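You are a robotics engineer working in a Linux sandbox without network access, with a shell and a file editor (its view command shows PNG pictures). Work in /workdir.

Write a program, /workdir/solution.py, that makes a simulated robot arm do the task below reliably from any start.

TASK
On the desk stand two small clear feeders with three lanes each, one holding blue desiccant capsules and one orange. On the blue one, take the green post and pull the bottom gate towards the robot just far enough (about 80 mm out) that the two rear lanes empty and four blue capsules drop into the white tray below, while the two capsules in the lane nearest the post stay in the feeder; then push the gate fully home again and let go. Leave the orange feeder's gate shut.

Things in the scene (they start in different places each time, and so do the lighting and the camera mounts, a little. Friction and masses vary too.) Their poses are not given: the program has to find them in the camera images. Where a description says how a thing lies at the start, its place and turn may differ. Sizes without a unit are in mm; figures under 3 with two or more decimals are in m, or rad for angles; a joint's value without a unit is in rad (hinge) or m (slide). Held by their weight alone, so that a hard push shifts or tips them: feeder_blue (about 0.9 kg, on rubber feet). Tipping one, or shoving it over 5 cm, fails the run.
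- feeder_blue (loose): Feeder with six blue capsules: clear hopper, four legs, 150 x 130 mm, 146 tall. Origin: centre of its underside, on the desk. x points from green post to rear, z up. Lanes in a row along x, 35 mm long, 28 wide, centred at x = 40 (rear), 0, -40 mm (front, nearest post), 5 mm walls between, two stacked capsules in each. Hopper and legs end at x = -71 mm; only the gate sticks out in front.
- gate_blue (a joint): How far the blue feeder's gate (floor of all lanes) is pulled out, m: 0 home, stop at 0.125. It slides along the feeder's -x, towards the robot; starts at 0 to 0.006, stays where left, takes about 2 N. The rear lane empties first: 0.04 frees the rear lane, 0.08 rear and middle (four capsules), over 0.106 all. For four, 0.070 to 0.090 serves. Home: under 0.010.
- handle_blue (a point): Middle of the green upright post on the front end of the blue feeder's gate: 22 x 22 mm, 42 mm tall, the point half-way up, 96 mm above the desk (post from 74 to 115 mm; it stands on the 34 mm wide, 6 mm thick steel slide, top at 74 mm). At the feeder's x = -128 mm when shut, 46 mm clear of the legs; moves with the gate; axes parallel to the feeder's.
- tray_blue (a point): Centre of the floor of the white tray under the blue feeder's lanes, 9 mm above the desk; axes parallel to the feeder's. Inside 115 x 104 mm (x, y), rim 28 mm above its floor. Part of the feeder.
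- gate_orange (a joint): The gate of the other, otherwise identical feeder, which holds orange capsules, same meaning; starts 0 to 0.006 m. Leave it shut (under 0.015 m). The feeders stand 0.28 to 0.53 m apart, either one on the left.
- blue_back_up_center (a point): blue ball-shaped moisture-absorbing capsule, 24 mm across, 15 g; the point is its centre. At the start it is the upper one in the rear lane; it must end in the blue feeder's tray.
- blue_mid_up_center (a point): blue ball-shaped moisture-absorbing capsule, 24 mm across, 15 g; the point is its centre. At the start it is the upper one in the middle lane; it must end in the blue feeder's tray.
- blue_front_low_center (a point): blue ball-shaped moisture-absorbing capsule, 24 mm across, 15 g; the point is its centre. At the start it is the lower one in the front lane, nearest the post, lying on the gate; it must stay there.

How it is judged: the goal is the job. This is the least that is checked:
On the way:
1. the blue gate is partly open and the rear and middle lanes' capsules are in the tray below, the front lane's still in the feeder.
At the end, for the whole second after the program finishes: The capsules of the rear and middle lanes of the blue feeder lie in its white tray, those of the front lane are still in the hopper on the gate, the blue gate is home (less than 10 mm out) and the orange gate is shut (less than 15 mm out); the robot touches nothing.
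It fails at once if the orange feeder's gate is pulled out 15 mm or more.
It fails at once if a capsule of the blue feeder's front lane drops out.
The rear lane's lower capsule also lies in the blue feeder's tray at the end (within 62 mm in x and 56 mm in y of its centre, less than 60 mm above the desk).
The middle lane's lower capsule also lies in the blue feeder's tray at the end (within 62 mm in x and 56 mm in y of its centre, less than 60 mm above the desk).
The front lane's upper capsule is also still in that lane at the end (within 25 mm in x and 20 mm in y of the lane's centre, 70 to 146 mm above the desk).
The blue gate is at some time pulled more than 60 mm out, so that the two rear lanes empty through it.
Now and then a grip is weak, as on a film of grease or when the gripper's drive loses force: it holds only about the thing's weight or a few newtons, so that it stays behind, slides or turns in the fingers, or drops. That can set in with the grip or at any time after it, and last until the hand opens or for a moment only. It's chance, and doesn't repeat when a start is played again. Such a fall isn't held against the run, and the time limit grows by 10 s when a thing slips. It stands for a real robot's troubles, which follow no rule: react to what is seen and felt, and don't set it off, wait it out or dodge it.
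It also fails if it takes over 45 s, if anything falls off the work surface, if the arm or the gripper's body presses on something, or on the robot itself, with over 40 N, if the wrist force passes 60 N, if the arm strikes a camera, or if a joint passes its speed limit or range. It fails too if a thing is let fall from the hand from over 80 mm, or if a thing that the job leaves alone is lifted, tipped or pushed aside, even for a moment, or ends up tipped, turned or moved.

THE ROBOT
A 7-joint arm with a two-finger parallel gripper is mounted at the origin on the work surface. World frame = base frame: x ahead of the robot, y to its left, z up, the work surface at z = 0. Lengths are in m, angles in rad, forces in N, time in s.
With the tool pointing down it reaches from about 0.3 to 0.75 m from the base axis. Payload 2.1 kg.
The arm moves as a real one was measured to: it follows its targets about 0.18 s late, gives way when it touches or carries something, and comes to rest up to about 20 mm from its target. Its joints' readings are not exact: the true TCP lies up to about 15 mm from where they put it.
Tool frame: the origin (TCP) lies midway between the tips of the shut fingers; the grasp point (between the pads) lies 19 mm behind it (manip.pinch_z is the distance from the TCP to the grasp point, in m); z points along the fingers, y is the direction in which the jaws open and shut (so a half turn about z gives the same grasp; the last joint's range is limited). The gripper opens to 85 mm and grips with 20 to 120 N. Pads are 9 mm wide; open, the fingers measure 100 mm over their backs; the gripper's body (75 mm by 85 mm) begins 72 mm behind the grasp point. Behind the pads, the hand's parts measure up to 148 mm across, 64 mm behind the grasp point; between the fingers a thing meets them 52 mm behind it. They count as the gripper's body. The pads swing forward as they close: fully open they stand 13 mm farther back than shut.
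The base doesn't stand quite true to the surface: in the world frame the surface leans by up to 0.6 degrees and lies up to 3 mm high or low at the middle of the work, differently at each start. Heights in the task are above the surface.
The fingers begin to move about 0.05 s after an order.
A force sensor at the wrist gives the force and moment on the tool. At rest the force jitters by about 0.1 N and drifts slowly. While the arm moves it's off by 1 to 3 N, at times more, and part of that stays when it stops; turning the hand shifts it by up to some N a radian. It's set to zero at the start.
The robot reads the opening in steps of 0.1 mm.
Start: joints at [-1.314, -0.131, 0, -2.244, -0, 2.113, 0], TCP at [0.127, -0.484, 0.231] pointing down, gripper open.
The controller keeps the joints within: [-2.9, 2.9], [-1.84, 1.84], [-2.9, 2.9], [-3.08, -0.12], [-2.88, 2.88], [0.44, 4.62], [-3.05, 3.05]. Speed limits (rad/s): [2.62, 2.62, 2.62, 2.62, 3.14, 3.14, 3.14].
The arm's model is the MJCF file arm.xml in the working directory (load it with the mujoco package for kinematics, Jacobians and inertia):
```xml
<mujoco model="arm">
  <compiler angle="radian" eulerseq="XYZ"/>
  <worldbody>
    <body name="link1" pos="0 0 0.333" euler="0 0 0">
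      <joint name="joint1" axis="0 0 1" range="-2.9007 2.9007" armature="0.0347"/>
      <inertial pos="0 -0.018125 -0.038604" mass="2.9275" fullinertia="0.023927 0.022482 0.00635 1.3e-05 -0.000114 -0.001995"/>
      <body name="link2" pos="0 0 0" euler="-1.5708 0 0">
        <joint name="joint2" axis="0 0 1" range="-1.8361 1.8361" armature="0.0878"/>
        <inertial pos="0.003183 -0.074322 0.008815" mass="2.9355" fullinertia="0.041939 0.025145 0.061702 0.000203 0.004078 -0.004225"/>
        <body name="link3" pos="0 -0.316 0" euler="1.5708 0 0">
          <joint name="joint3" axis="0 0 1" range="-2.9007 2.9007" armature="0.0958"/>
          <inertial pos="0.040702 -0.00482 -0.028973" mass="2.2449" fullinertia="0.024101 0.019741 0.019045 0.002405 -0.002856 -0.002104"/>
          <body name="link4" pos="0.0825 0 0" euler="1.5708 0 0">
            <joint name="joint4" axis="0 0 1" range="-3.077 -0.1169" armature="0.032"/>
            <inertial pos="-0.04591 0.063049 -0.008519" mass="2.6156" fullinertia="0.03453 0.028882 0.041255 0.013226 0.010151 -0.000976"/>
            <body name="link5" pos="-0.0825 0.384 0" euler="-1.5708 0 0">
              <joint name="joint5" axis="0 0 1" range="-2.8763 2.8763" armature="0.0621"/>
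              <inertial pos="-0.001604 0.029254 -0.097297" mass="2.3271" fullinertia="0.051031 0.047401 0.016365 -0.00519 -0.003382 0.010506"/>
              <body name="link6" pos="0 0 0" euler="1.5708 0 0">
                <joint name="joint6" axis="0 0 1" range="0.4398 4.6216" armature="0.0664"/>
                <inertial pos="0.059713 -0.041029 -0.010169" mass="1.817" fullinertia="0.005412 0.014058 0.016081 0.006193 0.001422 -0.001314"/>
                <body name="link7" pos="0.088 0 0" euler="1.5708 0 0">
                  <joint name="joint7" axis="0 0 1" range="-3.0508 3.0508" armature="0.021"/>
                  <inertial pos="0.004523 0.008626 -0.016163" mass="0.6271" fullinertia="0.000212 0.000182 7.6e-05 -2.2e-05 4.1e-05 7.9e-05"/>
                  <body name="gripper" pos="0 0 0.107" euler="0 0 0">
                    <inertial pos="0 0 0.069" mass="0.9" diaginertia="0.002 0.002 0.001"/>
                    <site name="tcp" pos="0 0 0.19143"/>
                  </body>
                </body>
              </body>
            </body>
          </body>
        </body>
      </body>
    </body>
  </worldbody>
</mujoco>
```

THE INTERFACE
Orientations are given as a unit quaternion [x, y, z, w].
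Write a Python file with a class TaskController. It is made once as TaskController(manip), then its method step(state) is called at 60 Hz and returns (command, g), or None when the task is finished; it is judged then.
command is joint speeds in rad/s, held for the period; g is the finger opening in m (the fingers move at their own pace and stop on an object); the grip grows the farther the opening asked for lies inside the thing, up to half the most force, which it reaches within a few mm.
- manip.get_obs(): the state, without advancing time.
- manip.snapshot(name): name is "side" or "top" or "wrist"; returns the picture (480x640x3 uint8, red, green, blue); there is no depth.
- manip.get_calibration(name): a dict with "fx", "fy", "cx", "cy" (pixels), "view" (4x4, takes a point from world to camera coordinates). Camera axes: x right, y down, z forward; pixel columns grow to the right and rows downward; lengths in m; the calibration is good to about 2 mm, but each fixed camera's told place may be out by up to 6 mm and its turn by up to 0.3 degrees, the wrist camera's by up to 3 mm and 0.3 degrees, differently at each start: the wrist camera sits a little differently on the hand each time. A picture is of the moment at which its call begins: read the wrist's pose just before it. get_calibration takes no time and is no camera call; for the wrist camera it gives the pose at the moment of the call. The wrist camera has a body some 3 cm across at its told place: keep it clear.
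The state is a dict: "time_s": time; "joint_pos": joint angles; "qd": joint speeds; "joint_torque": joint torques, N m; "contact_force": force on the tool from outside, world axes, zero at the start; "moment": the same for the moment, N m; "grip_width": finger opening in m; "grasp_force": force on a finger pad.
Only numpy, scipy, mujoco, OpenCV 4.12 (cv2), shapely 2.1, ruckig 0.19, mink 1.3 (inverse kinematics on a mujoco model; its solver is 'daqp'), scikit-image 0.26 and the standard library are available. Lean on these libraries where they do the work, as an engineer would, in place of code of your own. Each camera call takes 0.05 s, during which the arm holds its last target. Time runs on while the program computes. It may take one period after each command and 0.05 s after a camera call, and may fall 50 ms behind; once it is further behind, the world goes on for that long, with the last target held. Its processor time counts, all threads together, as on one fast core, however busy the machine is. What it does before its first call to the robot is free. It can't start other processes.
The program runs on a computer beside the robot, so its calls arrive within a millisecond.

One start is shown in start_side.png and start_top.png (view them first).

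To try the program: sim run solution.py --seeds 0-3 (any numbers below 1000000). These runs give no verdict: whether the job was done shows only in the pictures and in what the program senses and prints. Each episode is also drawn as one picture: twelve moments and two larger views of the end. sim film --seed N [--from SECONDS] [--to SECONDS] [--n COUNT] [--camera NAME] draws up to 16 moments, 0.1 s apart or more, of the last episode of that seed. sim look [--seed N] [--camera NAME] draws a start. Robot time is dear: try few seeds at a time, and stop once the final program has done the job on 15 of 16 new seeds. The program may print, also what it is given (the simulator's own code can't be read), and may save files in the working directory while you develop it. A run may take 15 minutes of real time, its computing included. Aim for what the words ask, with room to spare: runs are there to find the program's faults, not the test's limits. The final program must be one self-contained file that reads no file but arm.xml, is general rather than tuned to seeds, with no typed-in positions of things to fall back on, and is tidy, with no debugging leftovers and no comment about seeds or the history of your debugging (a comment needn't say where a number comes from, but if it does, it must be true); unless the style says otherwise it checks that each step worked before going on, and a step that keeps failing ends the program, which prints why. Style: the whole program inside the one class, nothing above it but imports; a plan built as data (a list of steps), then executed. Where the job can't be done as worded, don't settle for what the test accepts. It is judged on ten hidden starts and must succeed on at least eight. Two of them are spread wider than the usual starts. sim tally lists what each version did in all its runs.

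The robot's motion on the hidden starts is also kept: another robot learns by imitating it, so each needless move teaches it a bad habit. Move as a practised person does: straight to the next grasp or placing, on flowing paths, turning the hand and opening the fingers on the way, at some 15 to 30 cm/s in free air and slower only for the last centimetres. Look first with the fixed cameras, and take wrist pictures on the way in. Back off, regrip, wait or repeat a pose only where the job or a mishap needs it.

View /workdir/start_side.png

View /workdir/start_top.png

```bash
cd /workdir; ls -la; sim --help; sim run --help; sim look --help; sim film --help; nproc; python -V
```

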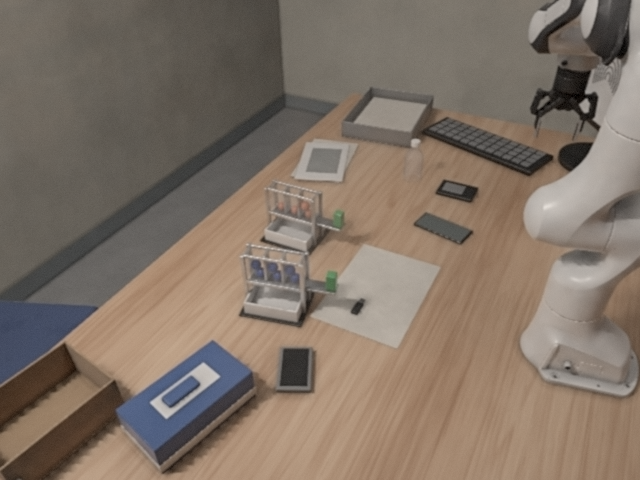

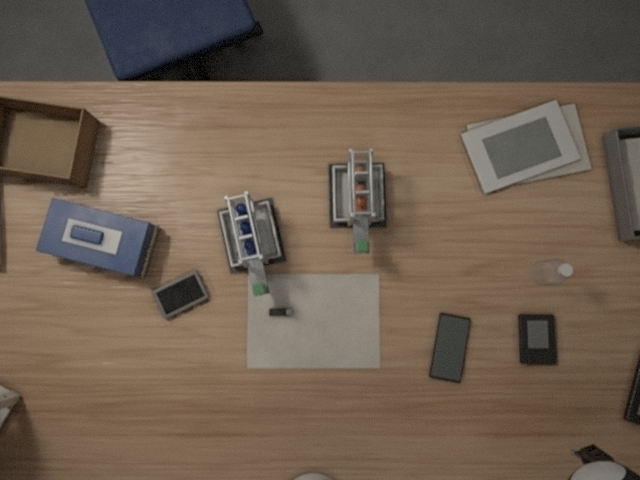

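```text
total 776
drwxr-xr-x  3 agent agent   4096 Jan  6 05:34 .
drwxr-xr-x 23 root  root    4096 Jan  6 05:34 ..
-rw-r--r--  1 agent agent   2522 Jan  1  1970 arm.xml
drwxr-xr-x  2 agent agent   4096 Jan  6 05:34 pics
-rw-r--r--  1 agent agent 381840 Jan  1  1970 start_side.png
-rw-r--r--  1 agent agent 389315 Jan  1  1970 start_top.png
usage: sim [-h] {run,look,film,tally} ...

positional arguments:
  {run,look,film,tally}

options:
  -h, --help            show this help message and exit
usage: sim run [-h] [--seeds SEEDS] [--film] program

positional arguments:
  program

options:
  -h, --help     show this help message and exit
  --seeds SEEDS
  --film
usage: sim look [-h] [--seed SEED] [--camera CAMERA]

options:
  -h, --help       show this help message and exit
  --seed SEED
  --camera CAMERA
usage: sim film [-h] [--seed SEED] [--from START] [--to STOP] [--n N]
                [--camera CAMERA]

options:
  -h, --help       show this help message and exit
  --seed SEED
  --from START
  --to STOP
  --n N
  --camera CAMERA
4
Python 3.13.15
```

```bash
cd /workdir; for s in 0 1 2 3 4 5 6 7; do sim look --seed $s --camera top; done; sim look --seed 0 --camera wrist; sim look --seed 0; ls -la pics; sim tally
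```

```text
picture: /workdir/pics/look_1.png
picture: /workdir/pics/look_2.png
picture: /workdir/pics/look_3.png
picture: /workdir/pics/look_4.png
picture: /workdir/pics/look_5.png
picture: /workdir/pics/look_6.png
picture: /workdir/pics/look_7.png
picture: /workdir/pics/look_8.png
picture: /workdir/pics/look_9.png
picture: /workdir/pics/look_10.png
total 3780
drwxr-xr-x 2 agent agent   4096 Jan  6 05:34 .
drwxr-xr-x 3 agent agent   4096 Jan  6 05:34 ..
-rw-r--r-- 1 agent agent 391377 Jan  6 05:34 look_1.png
-rw-r--r-- 1 agent agent 378030 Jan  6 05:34 look_10.png
-rw-r--r-- 1 agent agent 391277 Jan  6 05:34 look_2.png
-rw-r--r-- 1 agent agent 388695 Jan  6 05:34 look_3.png
-rw-r--r-- 1 agent agent 386740 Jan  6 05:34 look_4.png
-rw-r--r-- 1 agent agent 385975 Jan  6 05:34 look_5.png
-rw-r--r-- 1 agent agent 385966 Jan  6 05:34 look_6.png
-rw-r--r-- 1 agent agent 384587 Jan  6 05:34 look_7.png
-rw-r--r-- 1 agent agent 387809 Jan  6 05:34 look_8.png
-rw-r--r-- 1 agent agent 361179 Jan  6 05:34 look_9.png
no runs yet
```

```bash
cd /workdir; python -c "
import cv2,numpy as np
im=[cv2.imread(f'pics/look_{i}.png') for i in range(1,11)]
print([i.shape for i in im])
cv2.imwrite('m.png',np.vstack([np.hstack(im[i:i+3]) for i in (0,3,6)]))
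"
```

View /workdir/m.png

```text
[(480, 640, 3), (480, 640, 3), (480, 640, 3), (480, 640, 3), (480, 640, 3), (480, 640, 3), (480, 640, 3), (480, 640, 3), (480, 640, 3), (480, 640, 3)]
```

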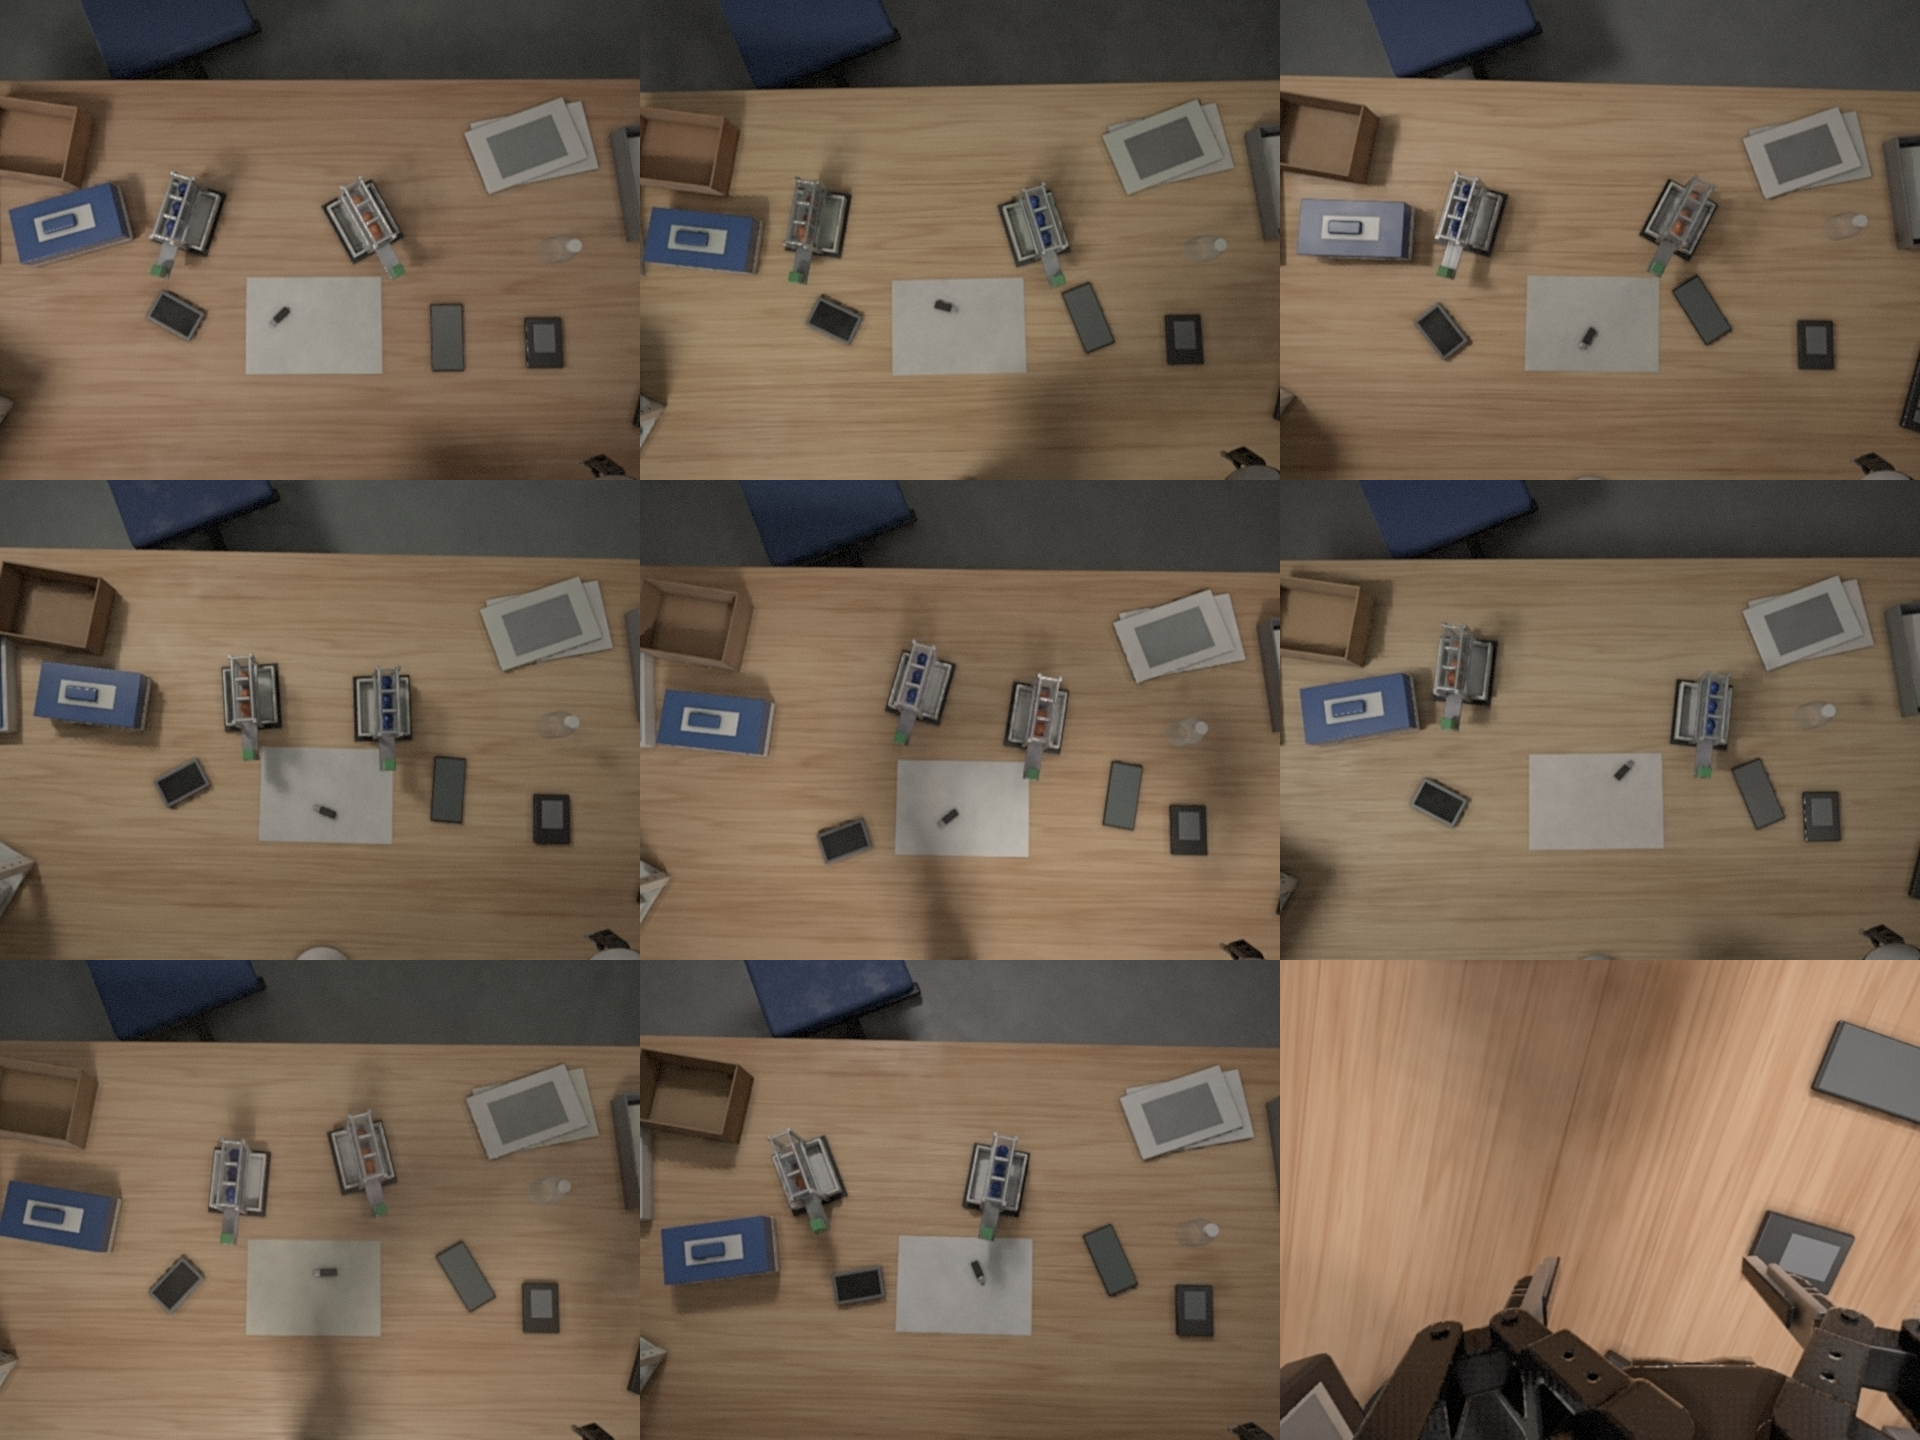

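```bash
cd /workdir; mkdir -p data; cat > probe.py <<'E'
import numpy as np, pickle, time, mujoco
class TaskController:
    def __init__(s,m):
        s.m=m
        d={}
        o=m.get_obs(); d['obs']=o
        for n in ('top','side','wrist'):
            d[n]=(m.get_calibration(n),m.snapshot(n))
        print(o, m.pinch_z, [a for a in dir(m) if not a.startswith('_')])
        for n in ('top','side','wrist'): print(n,d[n][0])
        pickle.dump(d,open('data/p_%d.pkl'%int(time.time()*1000),'wb'))
    def step(s,st): return None
E
sim run probe.py --seeds 0-5 | head -120; ls data
```

```text
seed 0: ran (1.45 s)
  peaks (forces smoothed over 0.04 s; joint_speed as a share of its limit): {'wrist_N': 0.04, 'joint_speed': 0.0}
  printed:
    {'time_s': 0.0, 'joint_pos': array([-1.31400954e+00, -1.31246958e-01,  1.81576974e-05, -2.24719946e+00,
            7.10730551e-08,  2.11275057e+00,  1.77946050e-05]), 'qd': array([-1.18681515e-03, -5.27260405e-04, -9.31095390e-04,  4.27069526e-05,
            4.80933374e-04,  1.56521976e-03,  3.68419304e-04]), 'joint_torque': array([ -0.03611401, -26.53645088,  -0.18400535,  23.6185867 ,
             0.69062205,   2.50581641,   0.04462581]), 'contact_force': array([0., 0., 0.]), 'moment': array([-0.00419707, -0.00271482, -0.00631306]), 'grasp_force': 0.0, 'grip_width': 0.085428} 0.0187 ['PlanningError', 'get_calibration', 'get_obs', 'pinch_z', 'snapshot']
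    top {'fx': 552.0452947095616, 'fy': 552.0452947095616, 'cx': 318.5996951126292, 'cy': 241.06435744501638, 'view': array([[-0.00734125, -0.99996678, -0.00354166, -0.00582294],
           [-0.99433444,  0.00767539, -0.10601936,  0.58591577],
           [ 0.10604302,  0.00274328, -0.99435776,  1.17214924],
           [ 0.        ,  0.        ,  0.        ,  1.        ]])}
    side {'fx': 538.7080629614704, 'fy': 538.7080629614704, 'cx': 315.05174948351595, 'cy': 240.7023263078557, 'view': array([[-0.85365747, -0.52069468,  0.01208218,  0.48888566],
           [-0.32839463,  0.52009422, -0.78845353,  0.26444891],
           [ 0.40425968, -0.67703697, -0.61497565,  1.11276031],
           [ 0.        ,  0.        ,  0.        ,  1.        ]])}
    wrist {'fx': 360.2939038029333, 'fy': 360.2939038029333, 'cx': 323.75266511393966, 'cy': 239.70319948438066, 'view': array([[ 9.67341189e-01,  2.53477835e-01, -1.06916220e-04,
             2.08667185e-02],
           [ 2.45516784e-01, -9.36854580e-01,  2.49048197e-01,
            -5.14925946e-01],
           [ 6.30280328e-02, -2.40940829e-01, -9.68491086e-01,
             2.81996881e-01],
           [ 0.00000000e+00,  0.00000000e+00,  0.00000000e+00,
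             1.00000000e+00]])}
seed 1: ran (1.45 s)
  peaks (forces smoothed over 0.04 s; joint_speed as a share of its limit): {'wrist_N': 0.04, 'joint_speed': 0.0}
  printed:
    {'time_s': 0.0, 'joint_pos': array([-1.31399793e+00, -1.31234903e-01,  2.18557854e-06, -2.24720993e+00,
            3.37692003e-06,  2.11277909e+00, -4.87290148e-06]), 'qd': array([-0.00089968, -0.00014332,  0.00099745,  0.00072   ,  0.00055374,
            0.00108343,  0.00062199]), 'joint_torque': array([  0.21558253, -26.63523871,   0.09935303,  23.59281125,
             0.69777582,   2.49868314,   0.04448005]), 'contact_force': array([0., 0., 0.]), 'moment': array([ 0.00622979, -0.01425347,  0.00421703]), 'grasp_force': 0.0, 'grip_width': 0.085428} 0.0187 ['PlanningError', 'get_calibration', 'get_obs', 'pinch_z', 'snapshot']
    top {'fx': 552.0452947095616, 'fy': 552.0452947095616, 'cx': 318.5996951126292, 'cy': 241.06435744501638, 'view': array([[-2.00897870e-02, -9.99795466e-01, -2.32948250e-03,
             1.65153009e-02],
           [-9.94019106e-01,  2.02237624e-02, -1.07317367e-01,
             5.81896532e-01],
           [ 1.07342528e-01,  1.59567068e-04, -9.94222086e-01,
             1.19137330e+00],
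           [ 0.00000000e+00,  0.00000000e+00,  0.00000000e+00,
             1.00000000e+00]])}
    side {'fx': 538.7080629614704, 'fy': 538.7080629614704, 'cx': 315.05174948351595, 'cy': 240.7023263078557, 'view': array([[-0.86836641, -0.49582829, -0.00969961,  0.50318227],
           [-0.30044888,  0.54154902, -0.78514656,  0.24088322],
           [ 0.39455069, -0.67888067, -0.61923403,  1.13584351],
           [ 0.        ,  0.        ,  0.        ,  1.        ]])}
    wrist {'fx': 360.2939038029333, 'fy': 360.2939038029333, 'cx': 323.75266511393966, 'cy': 239.70319948438066, 'view': array([[ 9.67341194e-01,  2.53477814e-01, -1.06800145e-04,
             2.08668217e-02],
           [ 2.45516885e-01, -9.36855164e-01,  2.49045901e-01,
            -5.14925081e-01],
           [ 6.30275543e-02, -2.40938580e-01, -9.68491677e-01,
             2.81997035e-01],
           [ 0.00000000e+00,  0.00000000e+00,  0.00000000e+00,
             1.00000000e+00]])}
seed 2: ran (1.45 s)
  peaks (forces smoothed over 0.04 s; joint_speed as a share of its limit): {'wrist_N': 0.04, 'joint_speed': 0.0}
  printed:
    {'time_s': 0.0, 'joint_pos': array([-1.31398259e+00, -1.31236542e-01,  9.50084491e-06, -2.24720087e+00,
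           -9.21276542e-06,  2.11279063e+00,  2.87453025e-06]), 'qd': array([ 0.00058674,  0.00077529,  0.00075542, -0.00053423,  0.00050889,
            0.00054861,  0.00043872]), 'joint_torque': array([ -0.09547403, -26.51331033,  -0.25465846,  23.6248532 ,
             0.69091697,   2.50795512,   0.0401191 ]), 'contact_force': array([0., 0., 0.]), 'moment': array([ 0.00156895,  0.00818532, -0.00445803]), 'grasp_force': 0.0, 'grip_width': 0.085428} 0.0187 ['PlanningError', 'get_calibration', 'get_obs', 'pinch_z', 'snapshot']
    top {'fx': 552.0452947095616, 'fy': 552.0452947095616, 'cx': 318.5996951126292, 'cy': 241.06435744501638, 'view': array([[ 0.01450669, -0.99970498,  0.01948089, -0.01874622],
           [-0.99351028, -0.0166095 , -0.1125231 ,  0.58777752],
           [ 0.11281347, -0.01772212, -0.99345813,  1.19195976],
           [ 0.        ,  0.        ,  0.        ,  1.        ]])}
    side {'fx': 538.7080629614704, 'fy': 538.7080629614704, 'cx': 315.05174948351595, 'cy': 240.7023263078557, 'view': array([[-0.85564844, -0.51755053, -0.00268173,  0.50307542],
           [-0.31906246,  0.53156058, -0.78462889,  0.2657986 ],
           [ 0.4075106 , -0.67051085, -0.61995993,  1.14560291],
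           [ 0.        ,  0.        ,  0.        ,  1.        ]])}
    wrist {'fx': 360.2939038029333, 'fy': 360.2939038029333, 'cx': 323.75266511393966, 'cy': 239.70319948438066, 'view': array([[ 9.67341207e-01,  2.53477765e-01, -1.06982520e-04,
             2.08664932e-02],
           [ 2.45516675e-01, -9.36854372e-01,  2.49049088e-01,
            -5.14925124e-01],
           [ 6.30281792e-02, -2.40941711e-01, -9.68490857e-01,
             2.81995480e-01],
           [ 0.00000000e+00,  0.00000000e+00,  0.00000000e+00,
             1.00000000e+00]])}
seed 3: ran (1.45 s)
  peaks (forces smoothed over 0.04 s; joint_speed as a share of its limit): {'wrist_N': 0.05, 'joint_speed': 0.0}
  printed:
    {'time_s': 0.0, 'joint_pos': array([-1.31399383e+00, -1.31236923e-01, -2.01342475e-06, -2.24720222e+00,
            1.86975488e-05,  2.11277385e+00,  6.48681446e-06]), 'qd': array([ 8.09610757e-05,  2.28307263e-04, -2.77708004e-04, -7.43963412e-04,
            2.55060328e-04, -8.43145177e-04, -5.38531760e-05]), 'joint_torque': array([ -0.26713883, -26.67200377,  -0.44819038,  23.57143099,
             0.68455233,   2.49791669,   0.04597335]), 'contact_force': array([0., 0., 0.]), 'moment': array([-0.00414619, -0.00576396, -0.0088141 ]), 'grasp_force': 0.0, 'grip_width': 0.085428} 0.0187 ['PlanningError', 'get_calibration', 'get_obs', 'pinch_z', 'snapshot']
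    top {'fx': 552.0452947095616, 'fy': 552.0452947095616, 'cx': 318.5996951126292, 'cy': 241.06435744501638, 'view': array([[ 0.02345427, -0.99966582, -0.01086913,  0.00338586],
           [-0.99560195, -0.02236978, -0.09097441,  0.56421319],
           [ 0.09070087,  0.01295506, -0.99579391,  1.20249896],
           [ 0.        ,  0.        ,  0.        ,  1.        ]])}
    side {'fx': 538.7080629614704, 'fy': 538.7080629614704, 'cx': 315.05174948351595, 'cy': 240.7023263078557, 'view': array([[-8.60688100e-01, -5.09132561e-01, -1.71717182e-04,
             4.78204033e-01],
           [-2.99075429e-01,  5.05859614e-01, -8.09110585e-01,
             2.61748754e-01],
           [ 4.12031409e-01, -6.96340496e-01, -5.87656389e-01,
             1.12817262e+00],
           [ 0.00000000e+00,  0.00000000e+00,  0.00000000e+00,
             1.00000000e+00]])}
    wrist {'fx': 360.2939038029333, 'fy': 360.2939038029333, 'cx': 323.75266511393966, 'cy': 239.70319948438066, 'view': array([[ 9.67341208e-01,  2.53477763e-01, -1.06758966e-04,
             2.08664725e-02],
           [ 2.45516833e-01, -9.36855205e-01,  2.49045797e-01,
            -5.14924465e-01],
           [ 6.30275537e-02, -2.40938473e-01, -9.68491703e-01,
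             2.81997163e-01],
           [ 0.00000000e+00,  0.00000000e+00,  0.00000000e+00,
             1.00000000e+00]])}
seed 4: ran (1.45 s)
  peaks (forces smoothed over 0.04 s; joint_speed as a share of its limit): {'wrist_N': 0.03, 'joint_speed': 0.0}
  printed:
    {'time_s': 0.0, 'joint_pos': array([-1.31399526e+00, -1.31233661e-01,  6.26713934e-06, -2.24719180e+00,
            5.68651267e-06,  2.11277226e+00, -1.84508719e-05]), 'qd': array([-0.00037463, -0.00048585, -0.000521  ,  0.00025932,  0.00049187,
           -0.00011506,  0.00013072]), 'joint_torque': array([  0.16462045, -26.690922  ,   0.03608974,  23.57432235,
             0.69134354,   2.49917956,   0.03915801]), 'contact_force': array([0., 0., 0.]), 'moment': array([ 0.01637145, -0.01175866,  0.01758107]), 'grasp_force': 0.0, 'grip_width': 0.085428} 0.0187 ['PlanningError', 'get_calibration', 'get_obs', 'pinch_z', 'snapshot']
    top {'fx': 552.0452947095616, 'fy': 552.0452947095616, 'cx': 318.5996951126292, 'cy': 241.06435744501638, 'view': array([[ 0.01190357, -0.99984756, -0.01277371,  0.00364067],
           [-0.99357239, -0.01038878, -0.11272083,  0.5872518 ],
           [ 0.11257094,  0.01403339, -0.99354459,  1.19467035],
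           [ 0.        ,  0.        ,  0.        ,  1.        ]])}
    side {'fx': 538.7080629614704, 'fy': 538.7080629614704, 'cx': 315.05174948351595, 'cy': 240.7023263078557, 'view': array([[-0.87252174, -0.4884704 ,  0.01012377,  0.47807165],
           [-0.31481497,  0.54624537, -0.77621359,  0.25993092],
           [ 0.3736273 , -0.68045034, -0.63038875,  1.13539519],
           [ 0.        ,  0.        ,  0.        ,  1.        ]])}
    wrist {'fx': 360.2939038029333, 'fy': 360.2939038029333, 'cx': 323.75266511393966, 'cy': 239.70319948438066, 'view': array([[ 9.67341259e-01,  2.53477567e-01, -1.06723671e-04,
             2.08670893e-02],
           [ 2.45516676e-01, -9.36855415e-01,  2.49045163e-01,
            -5.14925058e-01],
           [ 6.30273773e-02, -2.40937864e-01, -9.68491867e-01,
p_1799213712116.pkl
p_1799213712406.pkl
p_1799213712449.pkl
p_1799213712543.pkl
p_1799213714820.pkl
p_1799213714887.pkl
```

```bash
cd /workdir; cat > a.py <<'E'
import pickle,glob,cv2,numpy as np,mujoco
np.set_printoptions(precision=4,suppress=True)
m=mujoco.MjModel.from_xml_path('arm.xml');d=mujoco.MjData(m)
rows=[]
for f in sorted(glob.glob('data/p_*')):
    D=pickle.load(open(f,'rb'))
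    d.qpos[:]=D['obs']['joint_pos'];mujoco.mj_forward(m,d)
    T=np.eye(4);T[:3,:3]=d.site_xmat[0].reshape(3,3);T[:3,3]=d.site_xpos[0]
    if not rows: print(T); print(np.linalg.inv(T)@np.linalg.inv(D['wrist'][0]['view']))
    print([np.linalg.inv(D[n][0]['view'])[:3,3] for n in('top','side')])
    t=D['top'][1][140:310,120:460];s=D['side'][1][170:340,130:470]
    rows.append(cv2.resize(np.hstack([t,s])[...,::-1],None,fx=3,fy=3,interpolation=cv2.INTER_CUBIC))
cv2.imwrite('m.png',np.vstack(rows[:3]))
E
python a.py
```

View /workdir/m.png

```text
[[ 0.254  -0.9672 -0.0008  0.1267]
 [-0.9672 -0.254   0.0031 -0.4823]
 [-0.0032  0.     -1.      0.2298]
 [ 0.      0.      0.      1.    ]]
[[ 0.0006  0.9677  0.2521 -0.0707]
 [-1.      0.0005  0.0002  0.0211]
 [ 0.0001 -0.2521  0.9677 -0.1713]
 [ 0.      0.      0.      1.    ]]
[array([0.4498, 0.0121, 1.2507]), array([0.0484, 0.8872, 0.9201])]
[array([ 0.4583, -0.0135,  1.2276]), array([0.0543, 0.8704, 0.8869])]
[array([0.4526, 0.0004, 1.2488]), array([0.025 , 0.8967, 0.8748])]
[array([0.4509, 0.0046, 1.247 ]), array([0.0612, 0.8901, 0.8974])]
[array([0.4507, 0.0051, 1.2364]), array([0.0369, 0.8786, 0.906 ])]
[array([ 0.4489, -0.007 ,  1.2532]), array([0.0747, 0.8641, 0.9127])]
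```

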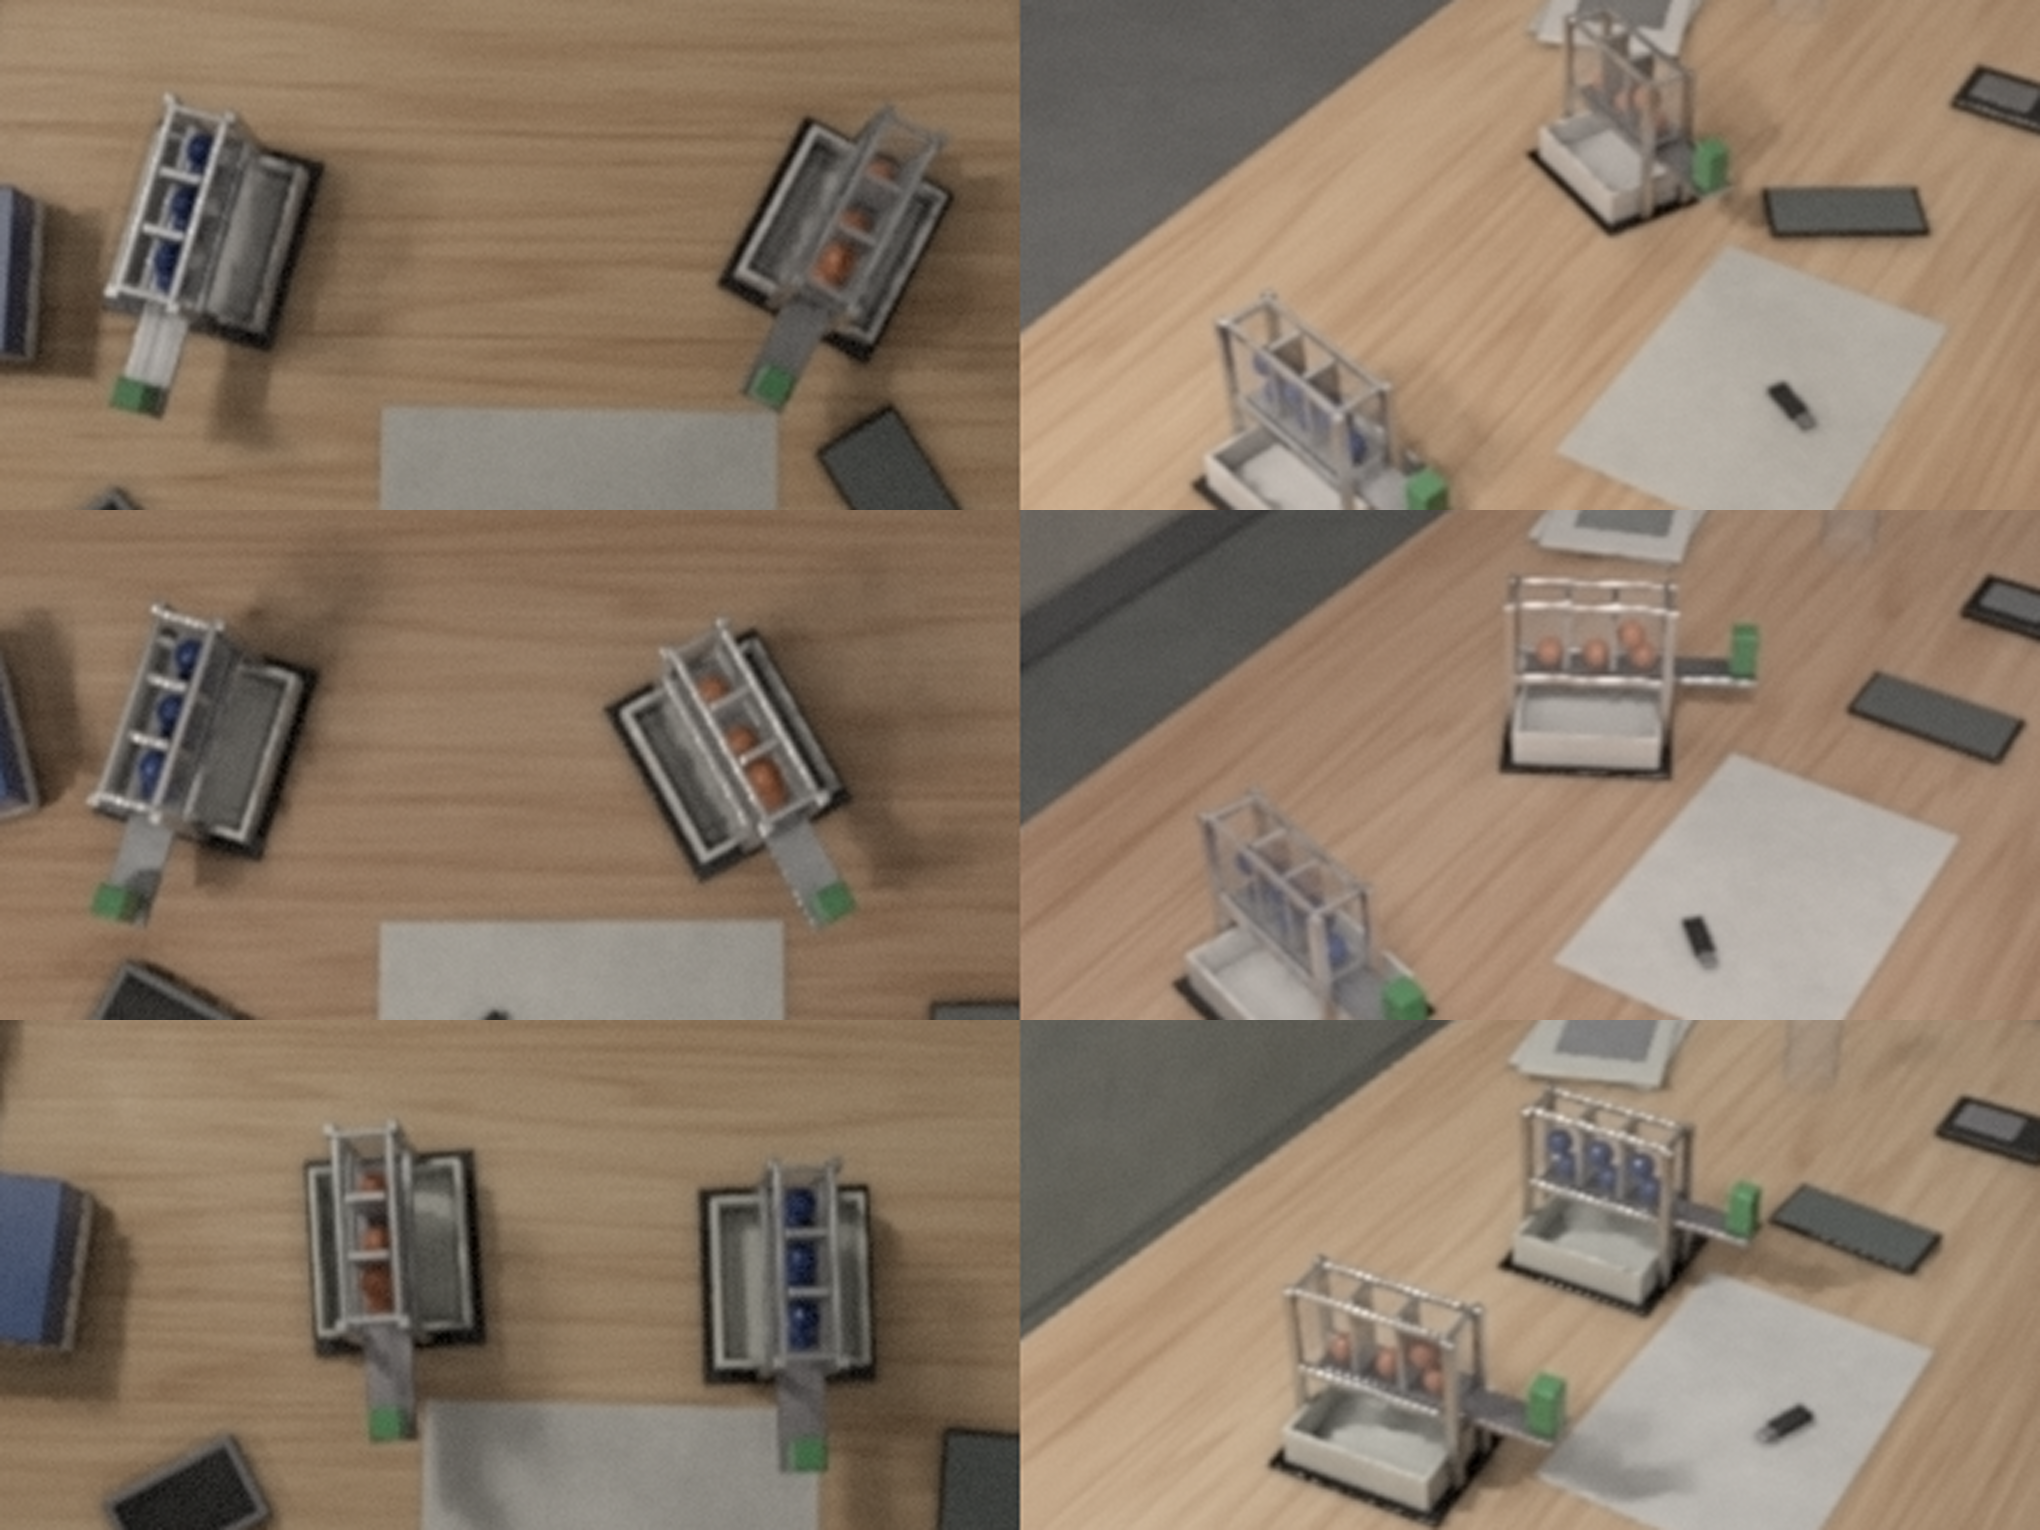

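```bash
cd /workdir; cat > b.py <<'E'
import pickle,glob,cv2,numpy as np
for f in sorted(glob.glob('data/p_*')):
    D=pickle.load(open(f,'rb'))
    for n in ('top','side'):
        im=D[n][1];h=cv2.cvtColor(cv2.GaussianBlur(im,(3,3),0),cv2.COLOR_RGB2HSV)
        for nm,mk in (('g',cv2.inRange(h,(40,70,30),(85,255,255))),('b',cv2.inRange(h,(100,70,25),(135,255,255)))):
            k,l,st,c=cv2.connectedComponentsWithStats(mk)
            print(n,nm,[(st[i,4],c[i].round().tolist(),np.median(h[l==i],0).tolist()) for i in range(1,k) if st[i,4]>12])
E
python b.py | sed 's/np.int32//g;s/\.0//g'
cat > probe2.py <<'E'
import numpy as np, pickle, time, mujoco, cv2
from scipy.spatial.transform import Rotation as Rot
class TaskController:
    def __init__(s,m):
        s.M=mujoco.MjModel.from_xml_path('arm.xml');s.D=mujoco.MjData(s.M)
        s.m=m; s.log=[]; s.pics=[]; s.gen=s.run()
    def fk(s,q):
        s.D.qpos[:]=q;mujoco.mj_kinematics(s.M,s.D);mujoco.mj_comPos(s.M,s.D)
        return s.D.site_xpos[0].copy(),s.D.site_xmat[0].reshape(3,3).copy()
    def ik(s,q,p,yaw):
        R=Rot.from_euler('xz',[np.pi,yaw]).as_matrix();q=q.copy()
        for _ in range(3):
            a,B=s.fk(q);J=np.zeros((6,7));mujoco.mj_jacSite(s.M,s.D,J[:3],J[3:],0)
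            q+=np.linalg.pinv(J)@np.r_[p-a,Rot.from_matrix(R@B.T).as_rotvec()]
        return q
    def snap(s,n):
        o=s.m.get_obs();c=s.m.get_calibration(n);im=s.m.snapshot(n);s.pics.append((n,o,c,im));return c,im
    def back(s,c,uv,z):
        T=np.linalg.inv(c['view']);r=T[:3,:3]@[(uv[0]-c['cx'])/c['fx'],(uv[1]-c['cy'])/c['fy'],1];return T[:3,3]+r*(z-T[2,3])/r[2]
    def move(s,p,yaw,T,polar=False):
        p0,y0=s.p.copy(),s.y
        n=int(T*60)
        for i in range(1,n+1):
            u=i/n;u=u*u*(3-2*u)
            s.p=p0+(p-p0)*u;s.y=y0+(yaw-y0)*u
            if polar:
                a=np.arctan2(p0[1],p0[0])*(1-u)+u*np.arctan2(p[1],p[0]);r=np.hypot(*p0[:2])*(1-u)+u*np.hypot(*p[:2]);s.p[:2]=r*np.cos(a),r*np.sin(a)
            q=s.ik(s.q,s.p,s.y);v=(q-s.q)*60;s.q=q
            yield v
    def run(s):
        s.snap('side');c,im=s.snap('top')
        h=cv2.cvtColor(cv2.GaussianBlur(im,(3,3),0),cv2.COLOR_RGB2HSV)
        k,l,st,ce=cv2.connectedComponentsWithStats(cv2.inRange(h,(40,70,30),(85,255,255)))
        G=[s.back(c,ce[i],.105) for i in range(1,k) if st[i,4]>40]
        k,l,st,ce=cv2.connectedComponentsWithStats(cv2.inRange(h,(100,70,25),(135,255,255)))
        B=np.array([s.back(c,ce[i],.105) for i in range(1,k) if 12<st[i,4]<400])
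        g=max(G,key=lambda g:(np.linalg.norm(B-g,axis=1)<.19).sum());b=B[np.linalg.norm(B-g,axis=1)<.19].mean(0)-g
        yaw=np.arctan2(b[1],b[0]);ex=np.array([np.cos(yaw),np.sin(yaw),0]);print(g,yaw)
        s.q=s.m.get_obs()['joint_pos'].copy();s.p,R=s.fk(s.q);s.y=np.arctan2(R[1,0],R[0,0])
        g[2]=0
        for off,z,T,pol in ((-.05,.22,3.5,True),(-.01,.17,.8,False),(0,.135,.8,False),(-.08,.135,1.5,False),(0,.135,1.5,False)):
            yield from s.move(g+ex*off+[0,0,z],yaw,T,pol)
            s.snap('wrist')
            for _ in range(45): yield np.zeros(7)
            s.snap('wrist')
        s.snap('side');s.snap('top')
    def step(s,st):
        v=next(s.gen,None)
        if v is None:
            pickle.dump((s.log,s.pics),open('data/q_%d.pkl'%int(time.time()*1000),'wb'));return None
        s.log.append((st,s.q.copy(),v));return v,.06
E
sim run probe2.py --seeds 0-1
```

```text
top g [((68), [378, 269], [59, 80, 92]), ((67), [164, 272], [53, 73, 106])]
top b [((8743), [166, 29], [112, 92, 75]), ((46), [186, 190], [115, 105, 60]), ((51), [181, 208], [114, 102, 59]), ((62), [175, 227], [114, 103, 65.5])]
side g [((90), [361, 223], [52, 75.5, 112.5]), ((91), [266, 337], [51, 76, 106])]
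side b [((4310), [34, 319], [113, 81, 102]), ((3973), [156, 406], [111, 90, 125]), ((360), [156, 400], [111, 89, 121]), ((344), [14, 474], [111, 94, 119])]
top g [((84), [157, 271], [53, 77, 110]), ((64), [399, 270], [56.5, 78, 100.5])]
top b [((8848), [161, 29], [111, 89, 59]), ((3838), [68, 222], [110, 102, 105]), ((51), [182, 188], [114, 90, 71]), ((49), [176, 207], [114, 96, 72]), ((291), [59, 222], [110, 94, 108]), ((56), [170, 226], [114, 88.5, 84.5])]
side g [((16), [371, 210], [47.5, 72, 113]), ((164), [259, 337], [58, 79, 107])]
side b [((3477), [31, 316], [113, 78, 78]), ((4576), [139, 407], [111, 91, 131]), ((428), [139, 398], [111, 92, 133]), ((127), [6, 475], [111, 104, 119])]
top g [((81), [248, 275], [56, 78, 108]), ((71), [390, 285], [60, 83, 100])]
top b [((6615), [182, 23], [111, 91, 70]), ((2533), [84, 221], [111, 87, 101]), ((77), [386, 202], [114, 111, 56]), ((227), [81, 215], [110, 81, 103]), ((101), [387, 221], [113, 108, 55]), ((25), [0, 236], [110, 79, 73]), ((108), [387, 241], [113, 105, 54])]
side g [((102), [371, 232], [55, 75.5, 124]), ((106), [304, 297], [56, 75, 121])]
side b [((3024), [29, 321], [112, 82, 101]), ((4685), [139, 405], [110, 104, 130]), ((425), [140, 399], [110, 97, 128]), ((71), [4, 476], [111, 81, 134])]
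top g [((106), [155, 277], [52, 83, 102.5]), ((64), [420, 280], [54, 76, 106])]
top b [((10278), [162, 33], [110, 98, 58]), ((81), [394, 201], [112, 108, 69]), ((3735), [59, 239], [110, 112, 94]), ((96), [400, 219], [112, 115.5, 65]), ((348), [51, 238], [109, 109, 91]), ((89), [406, 238], [112, 107, 62])]
side g [((78), [384, 204], [53, 76, 98]), ((206), [262, 342], [56, 80, 93])]
side b [((4416), [34, 325], [112, 90, 69]), ((5432), [148, 425], [111, 95, 103]), ((450), [145, 416], [111, 91, 103.5]), ((169), [16, 476], [111, 97, 85])]
top g [((81), [168, 244], [57, 75, 117]), ((81), [426, 292], [59, 78, 102])]
top b [((8998), [160, 29], [112, 98, 67]), ((3616), [78, 226], [111, 87, 112]), ((77), [434, 208], [113, 111, 69]), ((295), [68, 227], [111, 87, 112]), ((91), [432, 226], [113, 111, 69]), ((102), [430, 246], [113, 111.5, 71])]
side g [((105), [393, 213], [55, 77, 121]), ((159), [242, 329], [56, 78, 117])]
side b [((3974), [33, 332], [113, 85, 92]), ((4603), [157, 410], [111, 97, 138]), ((421), [156, 404], [111, 96, 138])]
top g [((73), [259, 258], [57, 80, 91]), ((52), [394, 294], [57.5, 77, 97])]
top b [((9872), [180, 33], [110, 94, 53]), ((61), [282, 179], [113, 106, 60]), ((73), [276, 196], [113, 103, 60]), ((82), [271, 215], [114, 100.5, 67.5]), ((3591), [72, 242], [109, 108, 99]), ((326), [64, 240], [109, 105, 98])]
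side g [((56), [368, 223], [44, 73, 82.5]), ((31), [285, 282], [45, 72, 69])]
side b [((2400), [20, 327], [112, 73, 76]), ((4614), [140, 435], [111, 88, 109]), ((388), [139, 430], [111, 87, 110])]
seed 0: ran (13.85 s)
  peaks (forces smoothed over 0.04 s; joint_speed as a share of its limit): {'wrist_N': 0.79, 'joint_speed': 0.16}
  printed:
    [0.51987904 0.3191242  0.105     ] -0.2682580614252276
seed 1: ran (13.85 s)
  peaks (forces smoothed over 0.04 s; joint_speed as a share of its limit): {'wrist_N': 0.75, 'joint_speed': 0.11}
  printed:
    [ 0.48847826 -0.20202272  0.105     ] 0.2704668882330942
seed 0 drawn, picture: /workdir/pics/film_8_0.png
seed 1 drawn, picture: /workdir/pics/film_8_1.png
2 run
```

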